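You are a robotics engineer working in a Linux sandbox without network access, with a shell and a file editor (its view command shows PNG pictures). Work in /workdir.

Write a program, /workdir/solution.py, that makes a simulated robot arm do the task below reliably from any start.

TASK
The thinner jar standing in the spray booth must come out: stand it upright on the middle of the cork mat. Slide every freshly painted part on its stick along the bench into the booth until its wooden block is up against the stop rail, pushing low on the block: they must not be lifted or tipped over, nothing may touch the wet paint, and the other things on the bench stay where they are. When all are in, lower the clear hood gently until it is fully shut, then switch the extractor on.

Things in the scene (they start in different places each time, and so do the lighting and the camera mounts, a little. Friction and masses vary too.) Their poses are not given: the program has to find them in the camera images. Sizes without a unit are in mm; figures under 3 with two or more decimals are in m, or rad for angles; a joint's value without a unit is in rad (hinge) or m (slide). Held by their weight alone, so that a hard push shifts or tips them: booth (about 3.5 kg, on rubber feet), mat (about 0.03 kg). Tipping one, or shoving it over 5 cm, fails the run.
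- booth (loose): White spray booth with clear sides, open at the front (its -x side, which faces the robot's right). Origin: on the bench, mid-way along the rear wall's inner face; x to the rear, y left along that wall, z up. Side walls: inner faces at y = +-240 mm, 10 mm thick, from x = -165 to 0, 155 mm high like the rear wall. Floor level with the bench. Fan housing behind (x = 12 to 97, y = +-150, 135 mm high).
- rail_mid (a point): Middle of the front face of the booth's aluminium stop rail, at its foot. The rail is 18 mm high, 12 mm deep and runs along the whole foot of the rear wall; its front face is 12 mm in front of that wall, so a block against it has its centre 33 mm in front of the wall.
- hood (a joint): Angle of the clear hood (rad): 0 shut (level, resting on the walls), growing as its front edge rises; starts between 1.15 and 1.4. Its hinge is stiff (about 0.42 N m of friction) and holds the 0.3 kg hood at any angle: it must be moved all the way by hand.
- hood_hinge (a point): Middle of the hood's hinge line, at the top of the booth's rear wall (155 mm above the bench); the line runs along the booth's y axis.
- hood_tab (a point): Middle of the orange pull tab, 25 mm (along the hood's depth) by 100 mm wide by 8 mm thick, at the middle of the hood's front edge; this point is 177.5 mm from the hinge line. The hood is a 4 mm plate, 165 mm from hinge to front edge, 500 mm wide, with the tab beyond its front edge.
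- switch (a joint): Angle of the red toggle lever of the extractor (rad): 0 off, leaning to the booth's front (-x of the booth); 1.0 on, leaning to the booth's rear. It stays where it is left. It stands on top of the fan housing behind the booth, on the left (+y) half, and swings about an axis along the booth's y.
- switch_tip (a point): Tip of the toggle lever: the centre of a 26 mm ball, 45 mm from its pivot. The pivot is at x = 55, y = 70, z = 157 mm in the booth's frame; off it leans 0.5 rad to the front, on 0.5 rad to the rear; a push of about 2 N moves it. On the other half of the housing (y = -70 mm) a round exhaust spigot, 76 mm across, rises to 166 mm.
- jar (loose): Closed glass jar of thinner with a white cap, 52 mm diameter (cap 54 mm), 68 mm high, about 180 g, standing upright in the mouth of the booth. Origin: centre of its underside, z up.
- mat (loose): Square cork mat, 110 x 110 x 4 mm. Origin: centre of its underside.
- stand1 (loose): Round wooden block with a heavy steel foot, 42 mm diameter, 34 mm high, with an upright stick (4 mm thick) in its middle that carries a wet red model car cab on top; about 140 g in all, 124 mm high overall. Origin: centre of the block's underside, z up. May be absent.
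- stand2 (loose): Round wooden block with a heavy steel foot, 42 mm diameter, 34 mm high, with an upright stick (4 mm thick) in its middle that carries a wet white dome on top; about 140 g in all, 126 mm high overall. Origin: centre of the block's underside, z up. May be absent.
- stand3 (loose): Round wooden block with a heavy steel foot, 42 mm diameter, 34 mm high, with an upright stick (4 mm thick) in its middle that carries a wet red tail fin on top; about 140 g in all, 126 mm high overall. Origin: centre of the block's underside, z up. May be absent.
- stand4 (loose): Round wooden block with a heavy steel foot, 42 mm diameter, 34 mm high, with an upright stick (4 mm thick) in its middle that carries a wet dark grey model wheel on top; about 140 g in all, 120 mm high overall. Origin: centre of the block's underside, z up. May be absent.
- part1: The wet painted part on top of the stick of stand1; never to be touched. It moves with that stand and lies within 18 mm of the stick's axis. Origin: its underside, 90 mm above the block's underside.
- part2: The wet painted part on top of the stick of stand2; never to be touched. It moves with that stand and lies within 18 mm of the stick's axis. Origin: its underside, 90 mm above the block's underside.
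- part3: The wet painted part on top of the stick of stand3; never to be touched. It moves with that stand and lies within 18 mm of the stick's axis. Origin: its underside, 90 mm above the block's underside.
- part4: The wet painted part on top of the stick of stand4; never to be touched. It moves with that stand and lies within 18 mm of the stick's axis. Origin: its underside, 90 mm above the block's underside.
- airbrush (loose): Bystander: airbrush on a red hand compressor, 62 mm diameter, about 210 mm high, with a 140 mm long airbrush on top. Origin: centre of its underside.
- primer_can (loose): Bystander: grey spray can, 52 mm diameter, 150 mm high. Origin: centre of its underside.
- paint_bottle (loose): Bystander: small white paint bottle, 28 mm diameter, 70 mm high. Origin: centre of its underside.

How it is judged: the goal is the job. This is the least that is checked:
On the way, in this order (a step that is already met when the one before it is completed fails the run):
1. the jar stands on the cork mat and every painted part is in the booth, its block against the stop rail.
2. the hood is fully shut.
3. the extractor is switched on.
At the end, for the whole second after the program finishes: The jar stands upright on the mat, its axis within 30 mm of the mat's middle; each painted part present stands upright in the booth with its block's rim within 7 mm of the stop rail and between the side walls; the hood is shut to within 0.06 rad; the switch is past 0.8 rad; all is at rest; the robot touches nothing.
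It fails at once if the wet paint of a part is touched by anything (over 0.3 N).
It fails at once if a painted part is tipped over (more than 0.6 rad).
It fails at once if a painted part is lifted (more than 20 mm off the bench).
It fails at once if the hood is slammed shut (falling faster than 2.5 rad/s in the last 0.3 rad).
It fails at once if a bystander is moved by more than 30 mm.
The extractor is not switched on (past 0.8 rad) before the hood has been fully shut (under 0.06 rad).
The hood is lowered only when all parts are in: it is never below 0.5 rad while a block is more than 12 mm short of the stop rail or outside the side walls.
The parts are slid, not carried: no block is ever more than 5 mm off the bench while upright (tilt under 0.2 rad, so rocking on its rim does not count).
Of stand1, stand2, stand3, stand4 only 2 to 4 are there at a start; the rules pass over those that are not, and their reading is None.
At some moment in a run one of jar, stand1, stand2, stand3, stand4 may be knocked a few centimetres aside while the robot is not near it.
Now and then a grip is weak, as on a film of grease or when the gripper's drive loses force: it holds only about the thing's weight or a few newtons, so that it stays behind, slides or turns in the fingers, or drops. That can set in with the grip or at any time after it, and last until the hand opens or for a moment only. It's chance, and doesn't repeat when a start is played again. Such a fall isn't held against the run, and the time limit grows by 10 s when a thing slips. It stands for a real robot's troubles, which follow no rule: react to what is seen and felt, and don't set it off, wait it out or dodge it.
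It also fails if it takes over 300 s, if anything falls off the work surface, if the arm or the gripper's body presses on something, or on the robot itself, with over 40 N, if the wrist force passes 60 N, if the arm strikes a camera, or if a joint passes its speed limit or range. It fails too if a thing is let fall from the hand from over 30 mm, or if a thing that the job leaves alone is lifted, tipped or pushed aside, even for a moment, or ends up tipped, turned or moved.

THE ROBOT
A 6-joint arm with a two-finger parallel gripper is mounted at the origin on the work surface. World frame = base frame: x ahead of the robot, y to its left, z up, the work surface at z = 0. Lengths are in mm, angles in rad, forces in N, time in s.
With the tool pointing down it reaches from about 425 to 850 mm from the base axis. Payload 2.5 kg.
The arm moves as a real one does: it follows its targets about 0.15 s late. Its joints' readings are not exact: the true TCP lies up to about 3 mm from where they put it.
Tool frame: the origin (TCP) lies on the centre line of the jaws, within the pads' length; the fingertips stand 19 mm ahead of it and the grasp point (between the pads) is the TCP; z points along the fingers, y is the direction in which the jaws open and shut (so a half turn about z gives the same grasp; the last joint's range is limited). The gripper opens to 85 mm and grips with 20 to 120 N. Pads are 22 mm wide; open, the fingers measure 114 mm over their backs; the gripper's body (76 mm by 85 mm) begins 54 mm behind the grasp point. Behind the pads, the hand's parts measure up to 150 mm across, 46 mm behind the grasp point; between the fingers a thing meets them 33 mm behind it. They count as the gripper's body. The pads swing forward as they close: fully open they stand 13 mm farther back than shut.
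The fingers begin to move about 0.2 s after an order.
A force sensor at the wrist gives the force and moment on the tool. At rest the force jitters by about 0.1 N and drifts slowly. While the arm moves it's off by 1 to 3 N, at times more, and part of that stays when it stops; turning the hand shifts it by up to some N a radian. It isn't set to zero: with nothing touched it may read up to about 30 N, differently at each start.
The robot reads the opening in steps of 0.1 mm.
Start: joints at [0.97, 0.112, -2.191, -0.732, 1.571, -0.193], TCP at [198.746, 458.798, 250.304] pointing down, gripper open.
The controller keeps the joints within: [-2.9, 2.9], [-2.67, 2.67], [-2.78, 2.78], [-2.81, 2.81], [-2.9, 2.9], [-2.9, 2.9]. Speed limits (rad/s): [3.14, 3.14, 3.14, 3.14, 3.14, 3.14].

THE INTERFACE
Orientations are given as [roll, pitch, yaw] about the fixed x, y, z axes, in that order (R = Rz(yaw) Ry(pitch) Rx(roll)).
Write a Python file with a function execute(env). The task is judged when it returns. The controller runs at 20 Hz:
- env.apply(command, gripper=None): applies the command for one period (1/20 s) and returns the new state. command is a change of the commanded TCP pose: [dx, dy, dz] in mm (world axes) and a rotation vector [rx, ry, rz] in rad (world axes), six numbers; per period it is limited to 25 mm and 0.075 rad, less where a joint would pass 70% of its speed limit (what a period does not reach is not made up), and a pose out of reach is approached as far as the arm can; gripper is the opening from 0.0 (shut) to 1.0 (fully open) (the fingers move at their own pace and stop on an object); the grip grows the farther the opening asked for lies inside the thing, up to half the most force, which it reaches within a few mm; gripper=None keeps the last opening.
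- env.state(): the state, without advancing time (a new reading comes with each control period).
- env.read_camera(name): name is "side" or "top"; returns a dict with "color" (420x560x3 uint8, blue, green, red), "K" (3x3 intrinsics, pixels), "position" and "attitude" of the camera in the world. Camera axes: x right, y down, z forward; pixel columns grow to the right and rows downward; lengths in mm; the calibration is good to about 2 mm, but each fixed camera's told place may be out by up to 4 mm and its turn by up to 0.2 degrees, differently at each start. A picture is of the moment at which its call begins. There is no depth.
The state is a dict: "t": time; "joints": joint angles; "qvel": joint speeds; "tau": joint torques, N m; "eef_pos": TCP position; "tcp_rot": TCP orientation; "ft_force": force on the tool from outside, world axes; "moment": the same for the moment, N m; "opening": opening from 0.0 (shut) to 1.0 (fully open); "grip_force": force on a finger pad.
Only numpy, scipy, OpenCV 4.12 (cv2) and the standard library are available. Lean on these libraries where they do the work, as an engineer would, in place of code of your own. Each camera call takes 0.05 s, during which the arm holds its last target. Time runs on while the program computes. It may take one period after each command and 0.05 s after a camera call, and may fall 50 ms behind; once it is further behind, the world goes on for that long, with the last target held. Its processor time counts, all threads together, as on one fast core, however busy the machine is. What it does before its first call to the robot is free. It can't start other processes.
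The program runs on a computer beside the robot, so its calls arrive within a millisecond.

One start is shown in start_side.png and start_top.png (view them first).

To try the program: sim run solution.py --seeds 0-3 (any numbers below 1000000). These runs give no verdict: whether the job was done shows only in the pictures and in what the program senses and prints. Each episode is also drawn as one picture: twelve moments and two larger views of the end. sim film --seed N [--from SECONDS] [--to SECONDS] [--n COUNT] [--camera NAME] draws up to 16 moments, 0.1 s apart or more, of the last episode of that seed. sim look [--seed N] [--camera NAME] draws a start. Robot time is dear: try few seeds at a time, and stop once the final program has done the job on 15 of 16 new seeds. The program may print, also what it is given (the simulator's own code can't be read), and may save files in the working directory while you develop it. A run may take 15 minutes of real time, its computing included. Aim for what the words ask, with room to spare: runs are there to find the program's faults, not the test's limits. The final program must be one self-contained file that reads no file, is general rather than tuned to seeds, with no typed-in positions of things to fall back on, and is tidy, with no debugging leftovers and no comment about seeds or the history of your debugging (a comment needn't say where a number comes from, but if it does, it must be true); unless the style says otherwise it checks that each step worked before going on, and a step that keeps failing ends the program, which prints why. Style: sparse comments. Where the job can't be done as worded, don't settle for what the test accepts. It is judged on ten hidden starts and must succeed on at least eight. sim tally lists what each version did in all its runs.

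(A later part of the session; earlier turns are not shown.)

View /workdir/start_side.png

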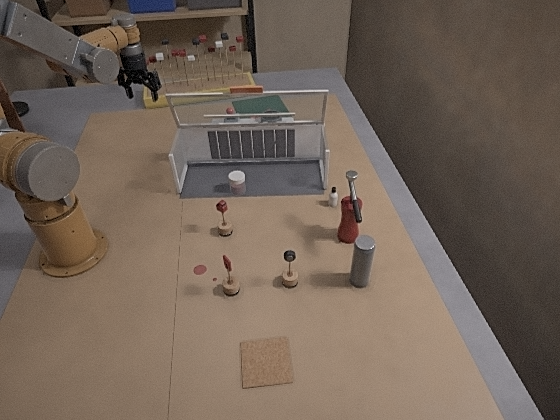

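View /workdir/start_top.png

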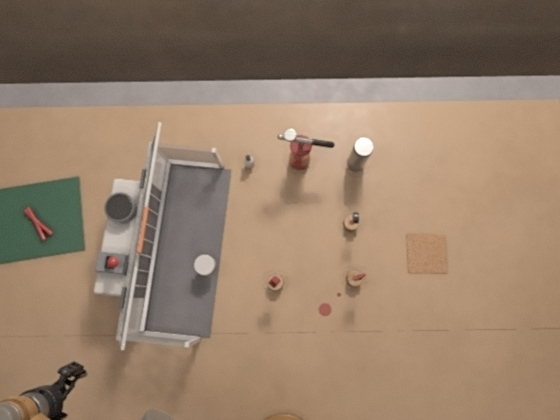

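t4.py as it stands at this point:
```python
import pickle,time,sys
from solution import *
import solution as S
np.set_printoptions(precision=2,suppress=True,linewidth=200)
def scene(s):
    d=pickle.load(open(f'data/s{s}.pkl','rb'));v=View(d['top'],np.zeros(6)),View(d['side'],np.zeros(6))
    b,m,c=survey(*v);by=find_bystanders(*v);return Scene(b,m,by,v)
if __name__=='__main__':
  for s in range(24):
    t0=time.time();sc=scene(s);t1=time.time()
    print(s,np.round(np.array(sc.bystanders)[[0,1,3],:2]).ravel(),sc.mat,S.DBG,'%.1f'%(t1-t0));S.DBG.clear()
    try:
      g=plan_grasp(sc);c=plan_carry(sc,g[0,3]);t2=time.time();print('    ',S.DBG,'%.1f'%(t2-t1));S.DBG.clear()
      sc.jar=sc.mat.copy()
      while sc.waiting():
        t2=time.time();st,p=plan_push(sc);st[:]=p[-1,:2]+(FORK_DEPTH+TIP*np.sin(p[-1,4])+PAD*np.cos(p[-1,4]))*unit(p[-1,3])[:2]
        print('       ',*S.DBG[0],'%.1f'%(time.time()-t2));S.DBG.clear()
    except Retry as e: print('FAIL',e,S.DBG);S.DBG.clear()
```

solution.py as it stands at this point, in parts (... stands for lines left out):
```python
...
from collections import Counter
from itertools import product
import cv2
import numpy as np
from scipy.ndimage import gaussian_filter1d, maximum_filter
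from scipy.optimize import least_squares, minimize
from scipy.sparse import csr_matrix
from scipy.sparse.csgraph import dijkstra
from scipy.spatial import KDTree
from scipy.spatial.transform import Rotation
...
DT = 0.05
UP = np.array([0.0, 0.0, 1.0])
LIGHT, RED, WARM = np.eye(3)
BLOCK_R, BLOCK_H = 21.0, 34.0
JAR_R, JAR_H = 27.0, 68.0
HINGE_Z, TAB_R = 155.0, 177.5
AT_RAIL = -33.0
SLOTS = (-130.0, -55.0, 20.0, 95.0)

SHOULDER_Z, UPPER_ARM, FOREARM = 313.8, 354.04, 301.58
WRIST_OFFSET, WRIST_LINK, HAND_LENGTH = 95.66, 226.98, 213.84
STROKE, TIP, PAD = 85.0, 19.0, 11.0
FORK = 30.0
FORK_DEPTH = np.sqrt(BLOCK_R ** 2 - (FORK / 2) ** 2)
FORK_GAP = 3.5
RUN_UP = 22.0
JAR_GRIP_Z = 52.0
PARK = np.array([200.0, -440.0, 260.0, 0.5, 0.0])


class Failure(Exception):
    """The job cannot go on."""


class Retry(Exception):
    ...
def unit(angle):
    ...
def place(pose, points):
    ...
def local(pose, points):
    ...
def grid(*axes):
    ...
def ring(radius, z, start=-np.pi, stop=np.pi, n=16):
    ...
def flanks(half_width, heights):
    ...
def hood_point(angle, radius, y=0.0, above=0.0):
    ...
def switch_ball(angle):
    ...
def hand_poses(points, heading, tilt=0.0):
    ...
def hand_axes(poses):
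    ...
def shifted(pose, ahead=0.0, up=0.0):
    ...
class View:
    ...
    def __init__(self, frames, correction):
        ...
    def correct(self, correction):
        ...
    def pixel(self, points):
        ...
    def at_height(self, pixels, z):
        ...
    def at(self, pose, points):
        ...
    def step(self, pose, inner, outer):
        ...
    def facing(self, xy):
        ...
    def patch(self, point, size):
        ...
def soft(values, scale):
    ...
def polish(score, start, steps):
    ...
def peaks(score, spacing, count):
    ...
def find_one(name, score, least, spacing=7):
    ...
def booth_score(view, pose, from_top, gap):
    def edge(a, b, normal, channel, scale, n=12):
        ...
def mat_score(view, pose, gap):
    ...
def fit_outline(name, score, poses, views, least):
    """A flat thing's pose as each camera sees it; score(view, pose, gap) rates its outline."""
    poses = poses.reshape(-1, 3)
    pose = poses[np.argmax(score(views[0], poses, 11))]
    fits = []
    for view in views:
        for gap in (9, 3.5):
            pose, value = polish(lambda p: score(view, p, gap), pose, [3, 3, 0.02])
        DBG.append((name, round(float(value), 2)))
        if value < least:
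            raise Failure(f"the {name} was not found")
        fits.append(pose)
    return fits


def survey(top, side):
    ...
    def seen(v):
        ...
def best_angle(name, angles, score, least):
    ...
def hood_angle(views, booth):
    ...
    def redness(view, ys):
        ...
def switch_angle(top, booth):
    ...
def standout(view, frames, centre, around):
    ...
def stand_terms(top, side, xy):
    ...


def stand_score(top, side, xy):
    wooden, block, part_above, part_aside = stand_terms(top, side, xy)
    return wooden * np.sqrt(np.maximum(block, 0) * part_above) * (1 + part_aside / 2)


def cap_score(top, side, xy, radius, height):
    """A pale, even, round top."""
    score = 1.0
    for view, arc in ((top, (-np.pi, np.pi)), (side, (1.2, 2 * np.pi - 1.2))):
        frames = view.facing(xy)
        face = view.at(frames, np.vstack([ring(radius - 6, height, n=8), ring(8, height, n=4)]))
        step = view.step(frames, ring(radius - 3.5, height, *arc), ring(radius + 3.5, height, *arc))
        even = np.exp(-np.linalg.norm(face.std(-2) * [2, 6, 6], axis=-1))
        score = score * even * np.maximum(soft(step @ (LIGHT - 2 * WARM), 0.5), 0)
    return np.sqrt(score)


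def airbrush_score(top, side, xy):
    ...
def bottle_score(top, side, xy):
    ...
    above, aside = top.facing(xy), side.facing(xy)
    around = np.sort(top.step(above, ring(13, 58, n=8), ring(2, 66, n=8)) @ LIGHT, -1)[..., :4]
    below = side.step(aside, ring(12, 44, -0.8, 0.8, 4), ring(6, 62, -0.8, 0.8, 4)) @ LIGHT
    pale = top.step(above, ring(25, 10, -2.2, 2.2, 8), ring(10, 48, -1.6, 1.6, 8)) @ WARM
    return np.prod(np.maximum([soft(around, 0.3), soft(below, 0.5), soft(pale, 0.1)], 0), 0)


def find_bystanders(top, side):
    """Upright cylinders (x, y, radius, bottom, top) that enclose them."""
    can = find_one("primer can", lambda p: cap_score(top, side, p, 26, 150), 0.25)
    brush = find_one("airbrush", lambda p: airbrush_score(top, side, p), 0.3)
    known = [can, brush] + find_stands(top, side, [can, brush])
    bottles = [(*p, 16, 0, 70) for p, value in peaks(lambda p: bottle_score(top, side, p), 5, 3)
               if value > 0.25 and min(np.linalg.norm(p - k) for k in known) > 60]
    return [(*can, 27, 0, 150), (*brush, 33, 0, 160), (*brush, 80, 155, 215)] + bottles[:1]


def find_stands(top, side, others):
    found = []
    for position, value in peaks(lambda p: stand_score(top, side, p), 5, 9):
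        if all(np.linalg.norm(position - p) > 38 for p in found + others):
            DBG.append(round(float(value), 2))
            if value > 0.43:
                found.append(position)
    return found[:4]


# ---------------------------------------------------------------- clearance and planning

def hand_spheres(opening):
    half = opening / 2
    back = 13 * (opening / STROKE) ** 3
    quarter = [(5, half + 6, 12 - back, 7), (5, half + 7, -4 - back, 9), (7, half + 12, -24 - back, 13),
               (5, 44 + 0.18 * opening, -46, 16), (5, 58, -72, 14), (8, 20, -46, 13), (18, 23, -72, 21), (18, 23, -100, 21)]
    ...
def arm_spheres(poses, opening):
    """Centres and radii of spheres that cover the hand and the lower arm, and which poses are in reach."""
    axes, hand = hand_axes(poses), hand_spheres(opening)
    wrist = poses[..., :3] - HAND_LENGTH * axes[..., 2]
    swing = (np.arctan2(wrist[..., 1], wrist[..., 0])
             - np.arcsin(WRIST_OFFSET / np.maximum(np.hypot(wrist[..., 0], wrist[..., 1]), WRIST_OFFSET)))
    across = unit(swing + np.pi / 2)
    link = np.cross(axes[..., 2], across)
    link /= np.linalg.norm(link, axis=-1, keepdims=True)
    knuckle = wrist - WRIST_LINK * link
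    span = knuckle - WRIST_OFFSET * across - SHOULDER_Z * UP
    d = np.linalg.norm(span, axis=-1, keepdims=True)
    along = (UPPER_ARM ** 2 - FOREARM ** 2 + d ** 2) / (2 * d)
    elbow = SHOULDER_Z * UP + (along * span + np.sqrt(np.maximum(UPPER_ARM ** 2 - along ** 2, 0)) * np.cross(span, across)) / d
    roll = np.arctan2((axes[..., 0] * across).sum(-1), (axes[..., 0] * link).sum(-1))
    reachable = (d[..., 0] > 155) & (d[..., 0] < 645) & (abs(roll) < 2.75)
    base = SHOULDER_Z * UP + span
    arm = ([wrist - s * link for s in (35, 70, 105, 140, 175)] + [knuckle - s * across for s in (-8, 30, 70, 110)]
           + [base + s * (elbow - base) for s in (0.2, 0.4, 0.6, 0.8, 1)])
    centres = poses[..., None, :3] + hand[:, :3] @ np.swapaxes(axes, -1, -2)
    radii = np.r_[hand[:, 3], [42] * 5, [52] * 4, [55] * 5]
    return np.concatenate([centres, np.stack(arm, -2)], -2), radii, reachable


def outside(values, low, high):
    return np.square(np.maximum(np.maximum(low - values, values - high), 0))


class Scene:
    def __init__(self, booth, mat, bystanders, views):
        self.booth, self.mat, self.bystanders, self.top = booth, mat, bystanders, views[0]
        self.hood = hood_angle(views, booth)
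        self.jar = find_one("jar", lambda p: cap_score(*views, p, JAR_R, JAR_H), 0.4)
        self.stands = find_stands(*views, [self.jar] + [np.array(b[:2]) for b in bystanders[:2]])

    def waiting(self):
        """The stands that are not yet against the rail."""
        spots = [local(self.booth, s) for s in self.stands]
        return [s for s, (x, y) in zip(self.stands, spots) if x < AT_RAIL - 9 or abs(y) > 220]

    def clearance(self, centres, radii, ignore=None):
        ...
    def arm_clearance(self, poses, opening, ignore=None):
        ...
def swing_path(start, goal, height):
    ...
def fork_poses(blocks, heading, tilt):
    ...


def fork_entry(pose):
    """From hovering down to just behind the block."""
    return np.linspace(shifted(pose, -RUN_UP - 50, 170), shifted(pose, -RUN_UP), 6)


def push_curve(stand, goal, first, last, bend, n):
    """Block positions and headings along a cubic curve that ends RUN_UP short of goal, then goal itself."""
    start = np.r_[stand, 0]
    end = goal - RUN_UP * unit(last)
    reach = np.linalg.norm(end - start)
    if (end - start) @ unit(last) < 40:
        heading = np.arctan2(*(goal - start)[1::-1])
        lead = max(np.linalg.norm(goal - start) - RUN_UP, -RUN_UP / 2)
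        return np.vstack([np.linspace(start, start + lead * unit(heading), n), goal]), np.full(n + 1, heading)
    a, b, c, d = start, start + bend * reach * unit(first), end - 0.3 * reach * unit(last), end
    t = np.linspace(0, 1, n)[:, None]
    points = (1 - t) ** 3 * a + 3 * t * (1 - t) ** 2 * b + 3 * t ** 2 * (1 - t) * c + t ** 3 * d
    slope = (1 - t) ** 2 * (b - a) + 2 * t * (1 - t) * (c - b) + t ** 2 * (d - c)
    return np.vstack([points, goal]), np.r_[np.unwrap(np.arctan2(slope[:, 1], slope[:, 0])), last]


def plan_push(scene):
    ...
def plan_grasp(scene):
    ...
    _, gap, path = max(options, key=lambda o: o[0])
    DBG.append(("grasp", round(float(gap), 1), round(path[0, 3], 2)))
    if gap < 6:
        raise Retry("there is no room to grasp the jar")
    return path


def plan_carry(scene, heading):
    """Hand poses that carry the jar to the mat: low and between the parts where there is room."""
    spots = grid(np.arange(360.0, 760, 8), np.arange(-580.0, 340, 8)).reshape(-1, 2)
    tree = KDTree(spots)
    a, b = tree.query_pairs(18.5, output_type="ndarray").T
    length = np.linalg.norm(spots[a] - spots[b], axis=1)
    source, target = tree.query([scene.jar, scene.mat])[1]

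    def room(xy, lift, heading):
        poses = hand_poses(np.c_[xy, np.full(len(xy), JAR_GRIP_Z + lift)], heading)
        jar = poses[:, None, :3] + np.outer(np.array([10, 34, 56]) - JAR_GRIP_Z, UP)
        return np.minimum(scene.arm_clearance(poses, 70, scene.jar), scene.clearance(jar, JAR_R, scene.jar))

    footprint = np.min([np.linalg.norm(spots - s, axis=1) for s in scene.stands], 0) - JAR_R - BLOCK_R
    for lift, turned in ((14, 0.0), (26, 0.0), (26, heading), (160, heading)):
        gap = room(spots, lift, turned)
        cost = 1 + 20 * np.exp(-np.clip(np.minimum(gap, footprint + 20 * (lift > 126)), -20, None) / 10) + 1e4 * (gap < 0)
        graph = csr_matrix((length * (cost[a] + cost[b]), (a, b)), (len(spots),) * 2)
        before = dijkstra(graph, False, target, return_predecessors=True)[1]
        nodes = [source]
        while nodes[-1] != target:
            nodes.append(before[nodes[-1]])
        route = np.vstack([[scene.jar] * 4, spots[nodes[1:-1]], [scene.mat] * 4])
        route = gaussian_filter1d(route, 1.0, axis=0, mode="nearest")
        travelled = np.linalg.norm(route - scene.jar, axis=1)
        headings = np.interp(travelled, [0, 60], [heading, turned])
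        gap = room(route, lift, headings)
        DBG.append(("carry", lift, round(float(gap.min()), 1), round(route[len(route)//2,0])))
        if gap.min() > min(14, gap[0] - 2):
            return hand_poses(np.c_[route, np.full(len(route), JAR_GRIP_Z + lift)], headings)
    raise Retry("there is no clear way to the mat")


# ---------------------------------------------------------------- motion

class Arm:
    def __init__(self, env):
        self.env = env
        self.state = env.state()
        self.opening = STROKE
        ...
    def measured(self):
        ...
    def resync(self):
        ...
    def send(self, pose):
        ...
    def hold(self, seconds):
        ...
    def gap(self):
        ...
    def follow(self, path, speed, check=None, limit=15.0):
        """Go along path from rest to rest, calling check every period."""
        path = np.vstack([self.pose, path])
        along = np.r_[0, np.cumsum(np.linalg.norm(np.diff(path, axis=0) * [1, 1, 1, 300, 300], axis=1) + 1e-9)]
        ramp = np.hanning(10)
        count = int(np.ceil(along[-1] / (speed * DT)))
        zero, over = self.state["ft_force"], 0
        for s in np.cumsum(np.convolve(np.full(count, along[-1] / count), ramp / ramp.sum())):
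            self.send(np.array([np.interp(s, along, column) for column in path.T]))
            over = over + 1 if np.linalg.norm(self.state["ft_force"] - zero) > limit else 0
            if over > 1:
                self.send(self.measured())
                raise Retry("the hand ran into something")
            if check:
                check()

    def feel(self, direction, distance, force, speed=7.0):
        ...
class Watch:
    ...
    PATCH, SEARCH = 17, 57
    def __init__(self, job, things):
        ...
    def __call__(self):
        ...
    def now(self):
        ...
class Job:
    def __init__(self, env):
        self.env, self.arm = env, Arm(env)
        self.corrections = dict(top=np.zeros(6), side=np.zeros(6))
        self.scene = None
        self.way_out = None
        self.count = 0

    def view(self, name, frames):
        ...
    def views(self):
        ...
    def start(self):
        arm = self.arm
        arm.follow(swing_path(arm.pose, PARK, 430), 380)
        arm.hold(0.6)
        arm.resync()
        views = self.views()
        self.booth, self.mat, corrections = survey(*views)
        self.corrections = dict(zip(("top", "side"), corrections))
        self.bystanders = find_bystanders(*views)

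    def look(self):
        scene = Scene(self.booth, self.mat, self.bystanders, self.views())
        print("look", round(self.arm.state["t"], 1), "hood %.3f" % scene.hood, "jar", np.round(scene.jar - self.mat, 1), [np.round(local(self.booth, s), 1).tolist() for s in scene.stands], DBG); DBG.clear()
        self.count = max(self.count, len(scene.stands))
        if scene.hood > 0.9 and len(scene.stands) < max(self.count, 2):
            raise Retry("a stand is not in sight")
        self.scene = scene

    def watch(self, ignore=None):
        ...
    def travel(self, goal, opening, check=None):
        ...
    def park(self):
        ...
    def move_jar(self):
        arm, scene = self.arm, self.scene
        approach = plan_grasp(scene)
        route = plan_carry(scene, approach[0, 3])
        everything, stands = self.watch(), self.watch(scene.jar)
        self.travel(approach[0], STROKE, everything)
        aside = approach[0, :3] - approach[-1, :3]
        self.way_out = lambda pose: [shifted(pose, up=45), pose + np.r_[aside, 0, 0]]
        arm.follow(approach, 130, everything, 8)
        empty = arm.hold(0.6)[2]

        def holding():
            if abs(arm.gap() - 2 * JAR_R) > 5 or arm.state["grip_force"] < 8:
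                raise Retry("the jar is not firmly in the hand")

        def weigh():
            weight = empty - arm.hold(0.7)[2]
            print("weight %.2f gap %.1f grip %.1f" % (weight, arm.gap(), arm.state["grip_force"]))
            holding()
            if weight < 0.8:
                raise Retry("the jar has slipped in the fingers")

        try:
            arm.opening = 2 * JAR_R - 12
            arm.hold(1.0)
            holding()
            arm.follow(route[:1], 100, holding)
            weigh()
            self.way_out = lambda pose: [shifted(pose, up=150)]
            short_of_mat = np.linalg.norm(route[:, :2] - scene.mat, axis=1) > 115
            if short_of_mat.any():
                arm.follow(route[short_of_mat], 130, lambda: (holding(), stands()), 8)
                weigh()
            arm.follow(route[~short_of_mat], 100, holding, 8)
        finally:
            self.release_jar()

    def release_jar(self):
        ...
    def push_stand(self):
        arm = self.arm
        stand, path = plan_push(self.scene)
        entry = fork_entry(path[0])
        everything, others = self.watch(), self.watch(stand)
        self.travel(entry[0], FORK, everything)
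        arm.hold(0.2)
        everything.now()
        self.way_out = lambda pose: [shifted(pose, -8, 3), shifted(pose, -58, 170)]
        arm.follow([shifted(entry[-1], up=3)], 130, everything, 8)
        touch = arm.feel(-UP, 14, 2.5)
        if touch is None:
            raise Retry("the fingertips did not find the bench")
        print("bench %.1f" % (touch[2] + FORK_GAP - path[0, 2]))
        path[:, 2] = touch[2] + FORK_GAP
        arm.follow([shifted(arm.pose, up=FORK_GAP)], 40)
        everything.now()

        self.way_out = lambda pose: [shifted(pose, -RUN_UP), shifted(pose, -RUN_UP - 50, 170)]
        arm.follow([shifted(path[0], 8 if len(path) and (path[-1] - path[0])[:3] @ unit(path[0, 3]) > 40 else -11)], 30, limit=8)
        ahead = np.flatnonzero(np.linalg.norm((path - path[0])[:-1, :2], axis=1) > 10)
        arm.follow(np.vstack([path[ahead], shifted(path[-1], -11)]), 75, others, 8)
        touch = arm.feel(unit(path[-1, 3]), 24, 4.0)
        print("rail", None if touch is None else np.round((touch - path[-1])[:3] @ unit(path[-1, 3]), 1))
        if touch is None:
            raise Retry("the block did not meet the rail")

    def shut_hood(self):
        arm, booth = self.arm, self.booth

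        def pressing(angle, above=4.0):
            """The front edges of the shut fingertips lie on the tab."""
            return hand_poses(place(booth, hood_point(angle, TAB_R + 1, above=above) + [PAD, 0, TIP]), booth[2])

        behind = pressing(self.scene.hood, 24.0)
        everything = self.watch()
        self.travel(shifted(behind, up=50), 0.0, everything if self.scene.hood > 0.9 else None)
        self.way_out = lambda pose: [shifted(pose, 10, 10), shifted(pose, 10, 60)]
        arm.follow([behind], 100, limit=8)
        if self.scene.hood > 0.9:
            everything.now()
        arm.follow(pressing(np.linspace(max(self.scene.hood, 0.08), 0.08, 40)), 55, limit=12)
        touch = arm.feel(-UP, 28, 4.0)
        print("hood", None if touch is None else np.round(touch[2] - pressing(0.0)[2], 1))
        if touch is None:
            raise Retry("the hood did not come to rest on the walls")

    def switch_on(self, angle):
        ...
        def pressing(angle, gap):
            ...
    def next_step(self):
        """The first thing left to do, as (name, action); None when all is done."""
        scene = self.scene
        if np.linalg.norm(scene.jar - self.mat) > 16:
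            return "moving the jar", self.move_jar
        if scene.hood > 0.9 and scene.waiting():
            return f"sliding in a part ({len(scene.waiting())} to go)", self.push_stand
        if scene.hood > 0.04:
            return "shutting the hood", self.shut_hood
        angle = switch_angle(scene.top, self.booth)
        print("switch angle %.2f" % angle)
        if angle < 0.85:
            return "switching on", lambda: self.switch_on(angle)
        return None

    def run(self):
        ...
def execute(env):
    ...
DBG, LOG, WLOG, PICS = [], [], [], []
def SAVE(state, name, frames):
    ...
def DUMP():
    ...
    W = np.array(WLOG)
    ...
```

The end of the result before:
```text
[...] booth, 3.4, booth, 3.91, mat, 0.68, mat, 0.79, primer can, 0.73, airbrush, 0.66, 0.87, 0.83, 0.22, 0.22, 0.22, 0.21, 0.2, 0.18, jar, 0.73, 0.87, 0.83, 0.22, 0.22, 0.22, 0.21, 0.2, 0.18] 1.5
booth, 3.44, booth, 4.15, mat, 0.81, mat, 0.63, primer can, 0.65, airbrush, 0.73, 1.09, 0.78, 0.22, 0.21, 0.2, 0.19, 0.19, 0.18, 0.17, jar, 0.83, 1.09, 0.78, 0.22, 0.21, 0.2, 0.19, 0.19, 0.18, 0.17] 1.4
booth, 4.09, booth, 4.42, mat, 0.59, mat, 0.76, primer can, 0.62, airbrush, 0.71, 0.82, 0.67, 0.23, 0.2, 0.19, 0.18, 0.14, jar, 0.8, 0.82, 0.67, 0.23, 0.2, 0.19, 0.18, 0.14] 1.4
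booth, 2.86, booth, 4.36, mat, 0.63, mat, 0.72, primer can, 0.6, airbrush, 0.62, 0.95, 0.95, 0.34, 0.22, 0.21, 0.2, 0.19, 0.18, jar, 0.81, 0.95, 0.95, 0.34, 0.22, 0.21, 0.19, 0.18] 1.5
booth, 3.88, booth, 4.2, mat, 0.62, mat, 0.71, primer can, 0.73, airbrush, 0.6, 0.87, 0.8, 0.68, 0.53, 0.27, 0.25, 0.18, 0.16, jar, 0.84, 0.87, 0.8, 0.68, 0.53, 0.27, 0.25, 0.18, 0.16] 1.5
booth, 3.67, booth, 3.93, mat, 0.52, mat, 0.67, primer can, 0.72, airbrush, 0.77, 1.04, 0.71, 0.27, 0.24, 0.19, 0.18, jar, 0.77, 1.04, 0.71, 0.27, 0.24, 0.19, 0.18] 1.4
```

```bash
cd /workdir; python3 - <<'E'
s=open('solution.py').read()
def rep(a,b):
    global s
    assert s.count(a)==1,(a,s.count(a)); s=s.replace(a,b)
rep('''def cap_score(''','''def block_on_floor_score(top, side, xy):
    """The outline of a block on the booth's dark floor."""
    above, aside = top.facing(xy), side.facing(xy)
    front, back = (-2.2, 2.2), (1.3, 2 * np.pi - 1.3)
    from_top = [top.step(above, ring(a, BLOCK_H, *front), ring(b, BLOCK_H, *front)) for a, b in ((18, 24), (12, 2))]
    from_side = [side.step(aside, ring(17, BLOCK_H, *back), ring(25, BLOCK_H, *back)),
                 side.step(aside, flanks(18, [15, 22, 29]), flanks(24, [15, 22, 29])),
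                 side.step(aside, ring(BLOCK_R, 12, -1, 1), ring(BLOCK_R, 4, -1, 1))]
    return sum(soft(s @ LIGHT, 0.5) for s in from_top) + sum(soft(s @ (LIGHT + WARM), 1) for s in from_side)


def cap_score(''')
a=s.index("def find_stands");b=s.index("# ---------------------------------------------------------------- clearance")
s=s[:a]+'''def find_stands(top, side, booth, bystanders):
    found = []
    for position, value in peaks(lambda p: stand_score(top, side, p), 5, 9):
        if (all(np.linalg.norm(position - p) > 38 for p in found)
                and all(np.linalg.norm(position - b[:2]) > b[2] + 20 for b in bystanders)):
            DBG.append(round(float(value), 2))
            if value > 0.43:
                if local(booth, position)[0] > -140:
                    position = polish(lambda p: block_on_floor_score(top, side, p), position, [2, 2])[0]
                found.append(position)
    return found[:4]


'''+s[b:]
a=s.index("def find_bystanders");b=s.index("def find_stands")
s=s[:a]+'''def find_bystanders(top, side, booth):
    """Upright cylinders (x, y, radius, bottom, top) that enclose them."""
    can = find_one("primer can", lambda p: cap_score(top, side, p, 26, 150), 0.15)
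    brush = find_one("airbrush", lambda p: airbrush_score(top, side, p), 0.3)
    found = [(*can, 27, 0, 150), (*brush, 33, 0, 160), (*brush, 80, 155, 215)]
    known = [can, brush] + find_stands(top, side, booth, found)
    bottles = [(*p, 16, 0, 70) for p, value in peaks(lambda p: bottle_score(top, side, p), 5, 3)
               if value > 0.25 and min(np.linalg.norm(p - k) for k in known) > 60]
    return found + bottles[:1]


'''+s[b:]
rep("find_bystanders(*views)","find_bystanders(*views, self.booth)")
rep("def __init__(self, booth, mat, bystanders, views):","def __init__(self, booth, mat, bystanders, views, stands=None):")
rep("self.stands = find_stands(*views, [self.jar] + [np.array(b[:2]) for b in bystanders[:2]])",
    "self.stands = stands or find_stands(*views, booth, bystanders + [(*self.jar, JAR_R)])")
rep("x < AT_RAIL - 9","x < AT_RAIL - 4.5")
rep("reachable = (d[..., 0] > 155) & (d[..., 0] < 645) & (abs(roll) < 2.75)",
    "off_base = np.linalg.norm(span[..., :2], axis=-1) > 128\n    reachable = off_base & (d[..., 0] > 142) & (d[..., 0] < 645) & (abs(roll) < 2.75)")
rep("""            over = over + 1 if np.linalg.norm(self.state["ft_force"] - zero) > limit else 0
""","""            over = over + 1 if np.linalg.norm(self.state["ft_force"] - zero) > limit else 0
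            zero = zero + 0.03 * (self.state["ft_force"] - zero)
""")
open('solution.py','w').write(s)
E
sed -i 's/find_bystanders(\*v)/find_bystanders(*v,b)/' t4.py
cat > t10.py <<'E'
from t4 import *
for s in (0,4,1,10):
    d=pickle.load(open(f'data/s{s}.pkl','rb'));v=View(d['top'],np.zeros(6)),View(d['side'],np.zeros(6))
    f=fit_outline("mat", mat_score,grid(np.arange(350, 800, 12), np.arange(-600, 0, 12), np.arange(0, 1.5, 0.2)), v, 0.2)
    G=f[0]+grid(np.arange(-20,20.),np.arange(-20,20.),np.arange(-.06,.07,.02)).reshape(-1,3)
    for vw,p in zip(v,f):
        sc=mat_score(vw,G,3.5);print(s,p,mat_score(vw,p,3.5),G[sc.argmax()],sc.max())
E
python3 t10.py
cat > mc.py <<'E'
from t4 import *
import copy,os
if os.path.exists('data/scenes.pkl'): base=pickle.load(open('data/scenes.pkl','rb'))
else:
    base=[scene(s) for s in range(24)]
    for b in base:b.top=None
    pickle.dump(base,open('data/scenes.pkl','wb'))
rng=np.random.default_rng(int(sys.argv[1]));G=[];fails=0;lifts=[]
for it in range(150):
    sc=copy.deepcopy(base[it%24]);S.DBG.clear()
    things=sc.stands+[sc.jar];k=rng.integers(len(things));when=rng.integers(3)*(k<len(things)-1)
    def knock():
        for _ in range(50):
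            p=things[k]+rng.uniform(35,55)*unit(rng.uniform(0,7))[:2]
            if local(sc.booth,p)[0]<-33 and all(np.linalg.norm(p-t)>56 for t in things if t is not things[k]): things[k][:]=p;return
    try:
        if when==0:knock()
        g=plan_grasp(sc);c=plan_carry(sc,g[0,3]);lifts.append(S.DBG[-1][1]);G.append(min(S.DBG[0][1],S.DBG[-1][2]));sc.jar[:]=sc.mat;n=0
        while True:
            n+=1
            if when==n:knock()
            if not sc.waiting():break
            st,p=plan_push(sc);G.append(S.DBG[-1][2]);st[:]=p[-1,:2]+(FORK_DEPTH+TIP*np.sin(p[-1,4])+PAD*np.cos(p[-1,4]))*unit(p[-1,3])[:2]
            if G[-1]<12:print('tight',it%24,S.DBG[-1])
    except Retry as e: fails+=1;print('FAIL',it%24,e,np.round(things[k]),S.DBG[-1])
print(fails,np.percentile(G,[0,1,5,50]),Counter(lifts))
E
rm -f data/scenes.pkl; OMP_NUM_THREADS=1 python3 mc.py 0
```

```text
0 [ 546.23 -422.23    0.24] 0.6815364251248703 [ 546.23 -422.23    0.24] 0.6815364251248703
0 [ 550.11 -424.67    0.26] 0.4570992497002364 [ 543.23 -425.23    0.24] 0.7771690799068431
4 [ 484.04 -413.14    0.32] 0.6782602611547246 [ 484.04 -413.14    0.32] 0.6782602611547246
4 [ 482.96 -407.35    0.31] 0.43548171897751886 [ 487.04 -416.14    0.34] 0.7163872019008964
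1 [ 507.91 -415.31    0.21] 0.6067752703077016 [ 507.91 -415.31    0.21] 0.6067752703077016
1 [ 509.16 -418.92    0.19] 0.5475497827365131 [ 513.91 -427.31    0.21] 0.7340379867702661
10 [ 554.08 -427.73    0.25] 0.45753431733107636 [ 554.08 -427.73    0.25] 0.45753431733107636
10 [ 555.66 -424.67    0.27] 0.5221759302884403 [ 552.08 -425.73    0.25] 0.5367982504340756
FAIL 20 there is no clear way to the rail [382.  -1.] ('push', array([382.,  -1.]), -100.0, 95, array([-0.45,  0.  ,  0.25,  0.72]))
tight 9 ('push', array([ 658., -171.]), 10.2, -130, array([0.  , 0.  , 0.55, 0.72]))
tight 7 ('push', array([ 570., -229.]), 10.4, 95, array([0.  , 0.  , 0.25, 0.72]))
FAIL 9 there is no room to grasp the jar [514. 212.] ('grasp', -0.8, np.float64(0.0))
FAIL 20 there is no room to grasp the jar [653. 219.] ('grasp', 4.9, np.float64(0.0))
tight 9 ('push', array([ 657., -167.]), 11.1, -130, array([0.  , 0.  , 0.55, 0.72]))
FAIL 18 there is no clear way to the rail [ 529. -220.] ('push', array([ 529., -220.]), 5.7, 95, array([-0.22,  0.  ,  0.25,  0.72]))
4 [10.2 14.2 19.  30.5] Counter({14: 148})
```

```bash
cd /workdir; python3 - <<'E'
s=open('solution.py').read()
def rep(a,b):
    global s
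    assert s.count(a)==1,(a,s.count(a)); s=s.replace(a,b)
rep("""    fits = []
    for view in views:
        for gap in (9, 3.5):
            pose, value = polish(lambda p: score(view, p, gap), pose, [3, 3, 0.02])
""","""    pose = polish(lambda p: score(views[0], p, 9), pose, [3, 3, 0.02])[0]
    nearby = grid(np.arange(-16, 17, 2), np.arange(-20, 21, 2), [-0.02, 0, 0.02]).reshape(-1, 3)
    fits = []
    for view in views:
        pose = pose + nearby[np.argmax(score(view, pose + nearby, 3.5))]
        pose, value = polish(lambda p: score(view, p, 3.5), pose, [1, 1, 0.01])
""")
a=s.index("def push_curve");b=s.index("def plan_carry")
s=s[:a]+'''def push_curve(stand, goal, first, last, bend, skew, n):
    """Block positions and fork headings along a cubic curve that ends RUN_UP short of goal, then goal itself."""
    start = np.r_[stand, 0]
    end = goal - RUN_UP * unit(last)
    reach = np.linalg.norm(end - start)
    if (end - start) @ unit(last) < 40:
        heading = np.arctan2(goal[1] - start[1], goal[0] - start[0])
        return np.vstack([np.tile(start, (n, 1)), goal]), np.full(n + 1, heading)
    a, b, c, d = start, start + bend * reach * unit(first), end - 0.3 * reach * unit(last), end
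    t = np.linspace(0, 1, n)[:, None]
    points = (1 - t) ** 3 * a + 3 * t * (1 - t) ** 2 * b + 3 * t ** 2 * (1 - t) * c + t ** 3 * d
    slope = (1 - t) ** 2 * (b - a) + 2 * t * (1 - t) * (c - b) + t ** 2 * (d - c)
    headings = np.unwrap(np.arctan2(slope[:, 1], slope[:, 0])) + skew * (1 - t[:, 0] ** 4)
    return np.vstack([points, goal]), np.r_[headings, last]


def best_push(scene, stand, slots, skew):
    """The best of many curves from stand to one of the slots along the rail, as (merit, gap, hand poses)."""
    yaw = scene.booth[2]
    options = [(place(scene.booth, [AT_RAIL, slot, 0]), yaw + first, yaw + last, bend, tilt)
               for slot, first, last, bend, tilt
               in product(slots, np.linspace(-0.9, 0.9, 9), (0, 0.25), (0.25, 0.55), (0.6, 0.72))]
    curves = [push_curve(stand, *option[:4], skew, 24) for option in options]
    blocks, headings = (np.array(a) for a in zip(*curves))
    poses = np.array([fork_poses(*curve, option[4]) for curve, option in zip(curves, options)])
    poses = np.concatenate([[fork_entry(p[0]) for p in poses], poses], 1)
    gap = scene.arm_clearance(poses, FORK, stand).min(1)
    if local(scene.booth, stand)[0] < -100:
        body = blocks[:, 1:-1, None] + np.outer([17, 108], UP)
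        gap = np.minimum(gap, scene.clearance(body, BLOCK_R, stand).min(1) + 4)
    turning = abs(np.diff(headings)).sum(1) + abs(headings[:, -1] - yaw) + abs(skew)
    merit = np.minimum(gap, 24) + 0.1 * np.minimum(gap, 50) - 3 * turning + 12 * poses[:, 0, 4]
    k = np.argmax(merit)
    return merit[k], gap[k], fork_poses(*push_curve(stand, *options[k][:4], skew, 60), options[k][4])


def plan_push(scene):
    """The stand to slide next, nearest the rail first, and the hand poses that take it there."""
    waiting = sorted(scene.waiting(), key=lambda s: -local(scene.booth, s)[0])
    taken = [local(scene.booth, s)[1] for s in scene.stands if not any(s is w for w in waiting)]
    plans = []
    for skew, stand in product((0, 0.35, -0.35), waiting):
        x, y = local(scene.booth, stand)
        slots = [slot for slot in SLOTS if all(abs(slot - t) > 60 for t in taken)]
        if x > -130:
            slots = np.clip(y + (AT_RAIL - x) * np.linspace(-0.6, 0.6, 7), -200, 200)
        elif skew or not slots:
            slots = np.arange(-180, 160, 30)
        plans.append((*best_push(scene, stand, slots, skew), stand))
        if plans[-1][1] > 18:
            break
    _, gap, path, stand = max(plans, key=lambda plan: plan[0])
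    DBG.append(("push", np.round(stand), round(float(gap), 1), len(plans), np.round(path[[0, -1], 3] - scene.booth[2], 2), path[0, 4]))
    if gap < 3:
        raise Retry("there is no clear way to the rail")
    return stand, path


def plan_grasp(scene):
    """Hand poses from hovering down to the jar; upright with the jaws along the bench if there is room."""
    options = []
    for heading, lean, tilt in product(np.arange(-0.6, 2, 0.2), (0, 50), (0, 0.15, 0.3)):
        grasp = hand_poses(np.r_[scene.jar, JAR_GRIP_Z], heading, tilt)
        over = shifted(grasp, up=45)
        hover = over + np.r_[110 * UP - lean * unit(scene.booth[2]), 0, 0]
        path = np.vstack([np.linspace(hover, over, 8), np.linspace(over, grasp, 5)])
        gap = scene.arm_clearance(path, STROKE, scene.jar).min()
        options.append((min(gap, 22) - 3 * abs(heading) - 10 * tilt - lean / 100, gap, path))
    _, gap, path = max(options, key=lambda option: option[0])
    DBG.append(("grasp", round(float(gap), 1), np.round(path[0, 3:], 2)))
    if gap < 3:
        raise Retry("there is no room to grasp the jar")
    return path


'''+s[b:]
a=s.index("def plan_carry");b=s.index("# ---------------------------------------------------------------- motion")
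s=s[:a]+'''def plan_carry(scene, heading, tilt):
    """Hand poses that carry the jar to the mat: low and between the parts where there is room."""
    spots = grid(np.arange(360.0, 760, 8), np.arange(-580.0, 340, 8)).reshape(-1, 2)
    tree = KDTree(spots)
    a, b = tree.query_pairs(18.5, output_type="ndarray").T
    length = np.linalg.norm(spots[a] - spots[b], axis=1)
    source, target = tree.query([scene.jar, scene.mat])[1]
    footprint = np.min([np.linalg.norm(spots - s, axis=1) for s in scene.stands], 0) - JAR_R - BLOCK_R

    def carrying(xy, lift, final_heading):
        headings = np.interp(np.linalg.norm(xy - scene.jar, axis=1), [20, 90], [heading, final_heading])
        poses = hand_poses(np.c_[xy, np.full(len(xy), JAR_GRIP_Z + lift)], headings, tilt)
        jar = poses[:, None, :3] + np.outer(np.array([10, 34, 56]) - JAR_GRIP_Z, UP)
        return poses, np.minimum(scene.arm_clearance(poses, 70, scene.jar), scene.clearance(jar, JAR_R, scene.jar))

    for lift, final_heading in product((14, 26, 160), (0.0, heading)):
        gap = carrying(spots, lift, final_heading)[1]
        room = np.maximum(np.minimum(gap, footprint + 20), -20)
        cost = 1 + 20 * np.exp(-room / 10) + 1e4 * (gap < 0)
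        graph = csr_matrix((length * (cost[a] + cost[b]), (a, b)), (len(spots),) * 2)
        towards_mat = dijkstra(graph, False, target, return_predecessors=True)[1]
        nodes = [source]
        while nodes[-1] != target:
            nodes.append(towards_mat[nodes[-1]])
        route = np.vstack([[scene.jar] * 4, spots[nodes[1:-1]], [scene.mat] * 4])
        poses, gap = carrying(gaussian_filter1d(route, 1.0, axis=0, mode="nearest"), lift, final_heading)
        DBG.append(("carry", lift, round(float(gap.min()), 1), round(route[len(route)//2,0])))
        if gap.min() > np.clip(min(gap[0], gap[-1]) - 2, 3, 13):
            return poses
    raise Retry("there is no clear way to the mat")


'''+s[b:]
rep("plan_carry(scene, approach[0, 3])","plan_carry(scene, *approach[0, 3:])")
a=s.index("        arm.follow([shifted(path[0], 8 if");b=s.index("    def shut_hood")
s=s[:a]+'''        near_rail = shifted(path[-1], -RAIL_SEARCH)
        on_the_way = (np.linalg.norm((path - path[0])[:, :2], axis=1) > 10) & (np.arange(len(path)) < len(path) - 1)
        if on_the_way.any():
            arm.follow([path[on_the_way][0]], 30, limit=8)
            arm.follow(np.vstack([path[on_the_way], near_rail]), 75, others, 8)
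        else:
            arm.follow([near_rail], 30, limit=8)
        touch = arm.feel(unit(path[-1, 3]), 2 * RAIL_SEARCH + 2, 4.0)
        print("rail", None if touch is None else np.round((touch - path[-1])[:3] @ unit(path[-1, 3]), 1))
        if touch is None:
            raise Retry("the block did not meet the rail")

'''+s[b:]
rep("RUN_UP = 22.0\n","RUN_UP = 22.0\nRAIL_SEARCH = 12.0\n")
rep("        self.count = 0\n","        self.count = 2\n        self.lowering = self.hood_pressed = False\n")
rep("scene = Scene(self.booth, self.mat, self.bystanders, self.views())","scene = Scene(self.booth, self.mat, self.bystanders, self.views(), self.scene.stands if self.lowering else None)")
rep("if scene.hood > 0.9 and len(scene.stands) < max(self.count, 2):","if len(scene.stands) < self.count:")
rep("""        everything = self.watch()
        self.travel(shifted(behind, up=50), 0.0, everything if self.scene.hood > 0.9 else None)""","""        stands = Watch(self, [] if self.lowering else self.scene.stands)
        self.travel(shifted(behind, up=50), 0.0, stands)""")
rep("""        if self.scene.hood > 0.9:
            everything.now()
""","""        stands.now()
        self.lowering = True
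""")
rep("""            raise Retry("the hood did not come to rest on the walls")
""","""            raise Retry("the hood did not come to rest on the walls")
        self.hood_pressed = True
""")
rep("if scene.hood > 0.9 and scene.waiting():","if scene.waiting():")
rep("if scene.hood > 0.04:","if not self.hood_pressed or scene.hood > 0.04:")
rep("if angle < 0.85:","if angle < 0.88:")
open('solution.py','w').write(s)
E
sed -i 's/plan_carry(sc,g\[0,3\])/plan_carry(sc,*g[0,3:])/' t4.py mc.py
python3 t10.py; rm data/scenes.pkl; OMP_NUM_THREADS=1 python3 mc.py 0;  for i in 1 2 3; do OMP_NUM_THREADS=1 python3 mc.py $i > mc$i.txt & done; wait; cat mc?.txt
```

```text
0 [ 546.28 -422.22    0.24] 0.6815120395666147 [ 546.28 -422.22    0.24] 0.6815120395666147
0 [ 543.72 -425.64    0.25] 0.7914225361253238 [ 543.28 -425.22    0.24] 0.7786886594754425
4 [ 484.04 -412.96    0.32] 0.6776649113050401 [ 484.04 -412.96    0.32] 0.6776649113050401
4 [ 487.4  -416.17    0.33] 0.7189150969170476 [ 487.04 -415.96    0.34] 0.7159660319687821
1 [ 507.8  -415.5     0.21] 0.6066304882931361 [ 507.8  -415.5     0.21] 0.6066304882931361
1 [ 513.67 -427.43    0.21] 0.741031075908656 [ 513.8  -427.5     0.21] 0.7380208991103531
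10 [ 553.99 -427.7     0.25] 0.45787393366431584 [ 553.99 -427.7     0.25] 0.45787393366431584
10 [ 552.54 -425.98    0.25] 0.5407187597242736 [ 551.99 -425.7     0.25] 0.5346334429169559
0 [14.2  17.02 20.9  30.7 ] Counter({14: 150})
tight 22 ('push', array([402.,  73.]), 9.7, 3, array([0.35, 0.  ]), np.float64(0.72))
0 [ 9.7  14.21 19.1  30.5 ] Counter({14: 150})
tight 14 ('push', array([378.,  36.]), 8.7, 3, array([-0.1,  0. ]), np.float64(0.72))
0 [ 8.7 16.9 19.1 30.5] Counter({14: 150})
0 [13.7 16.9 19.1 31.1] Counter({14: 150})
```

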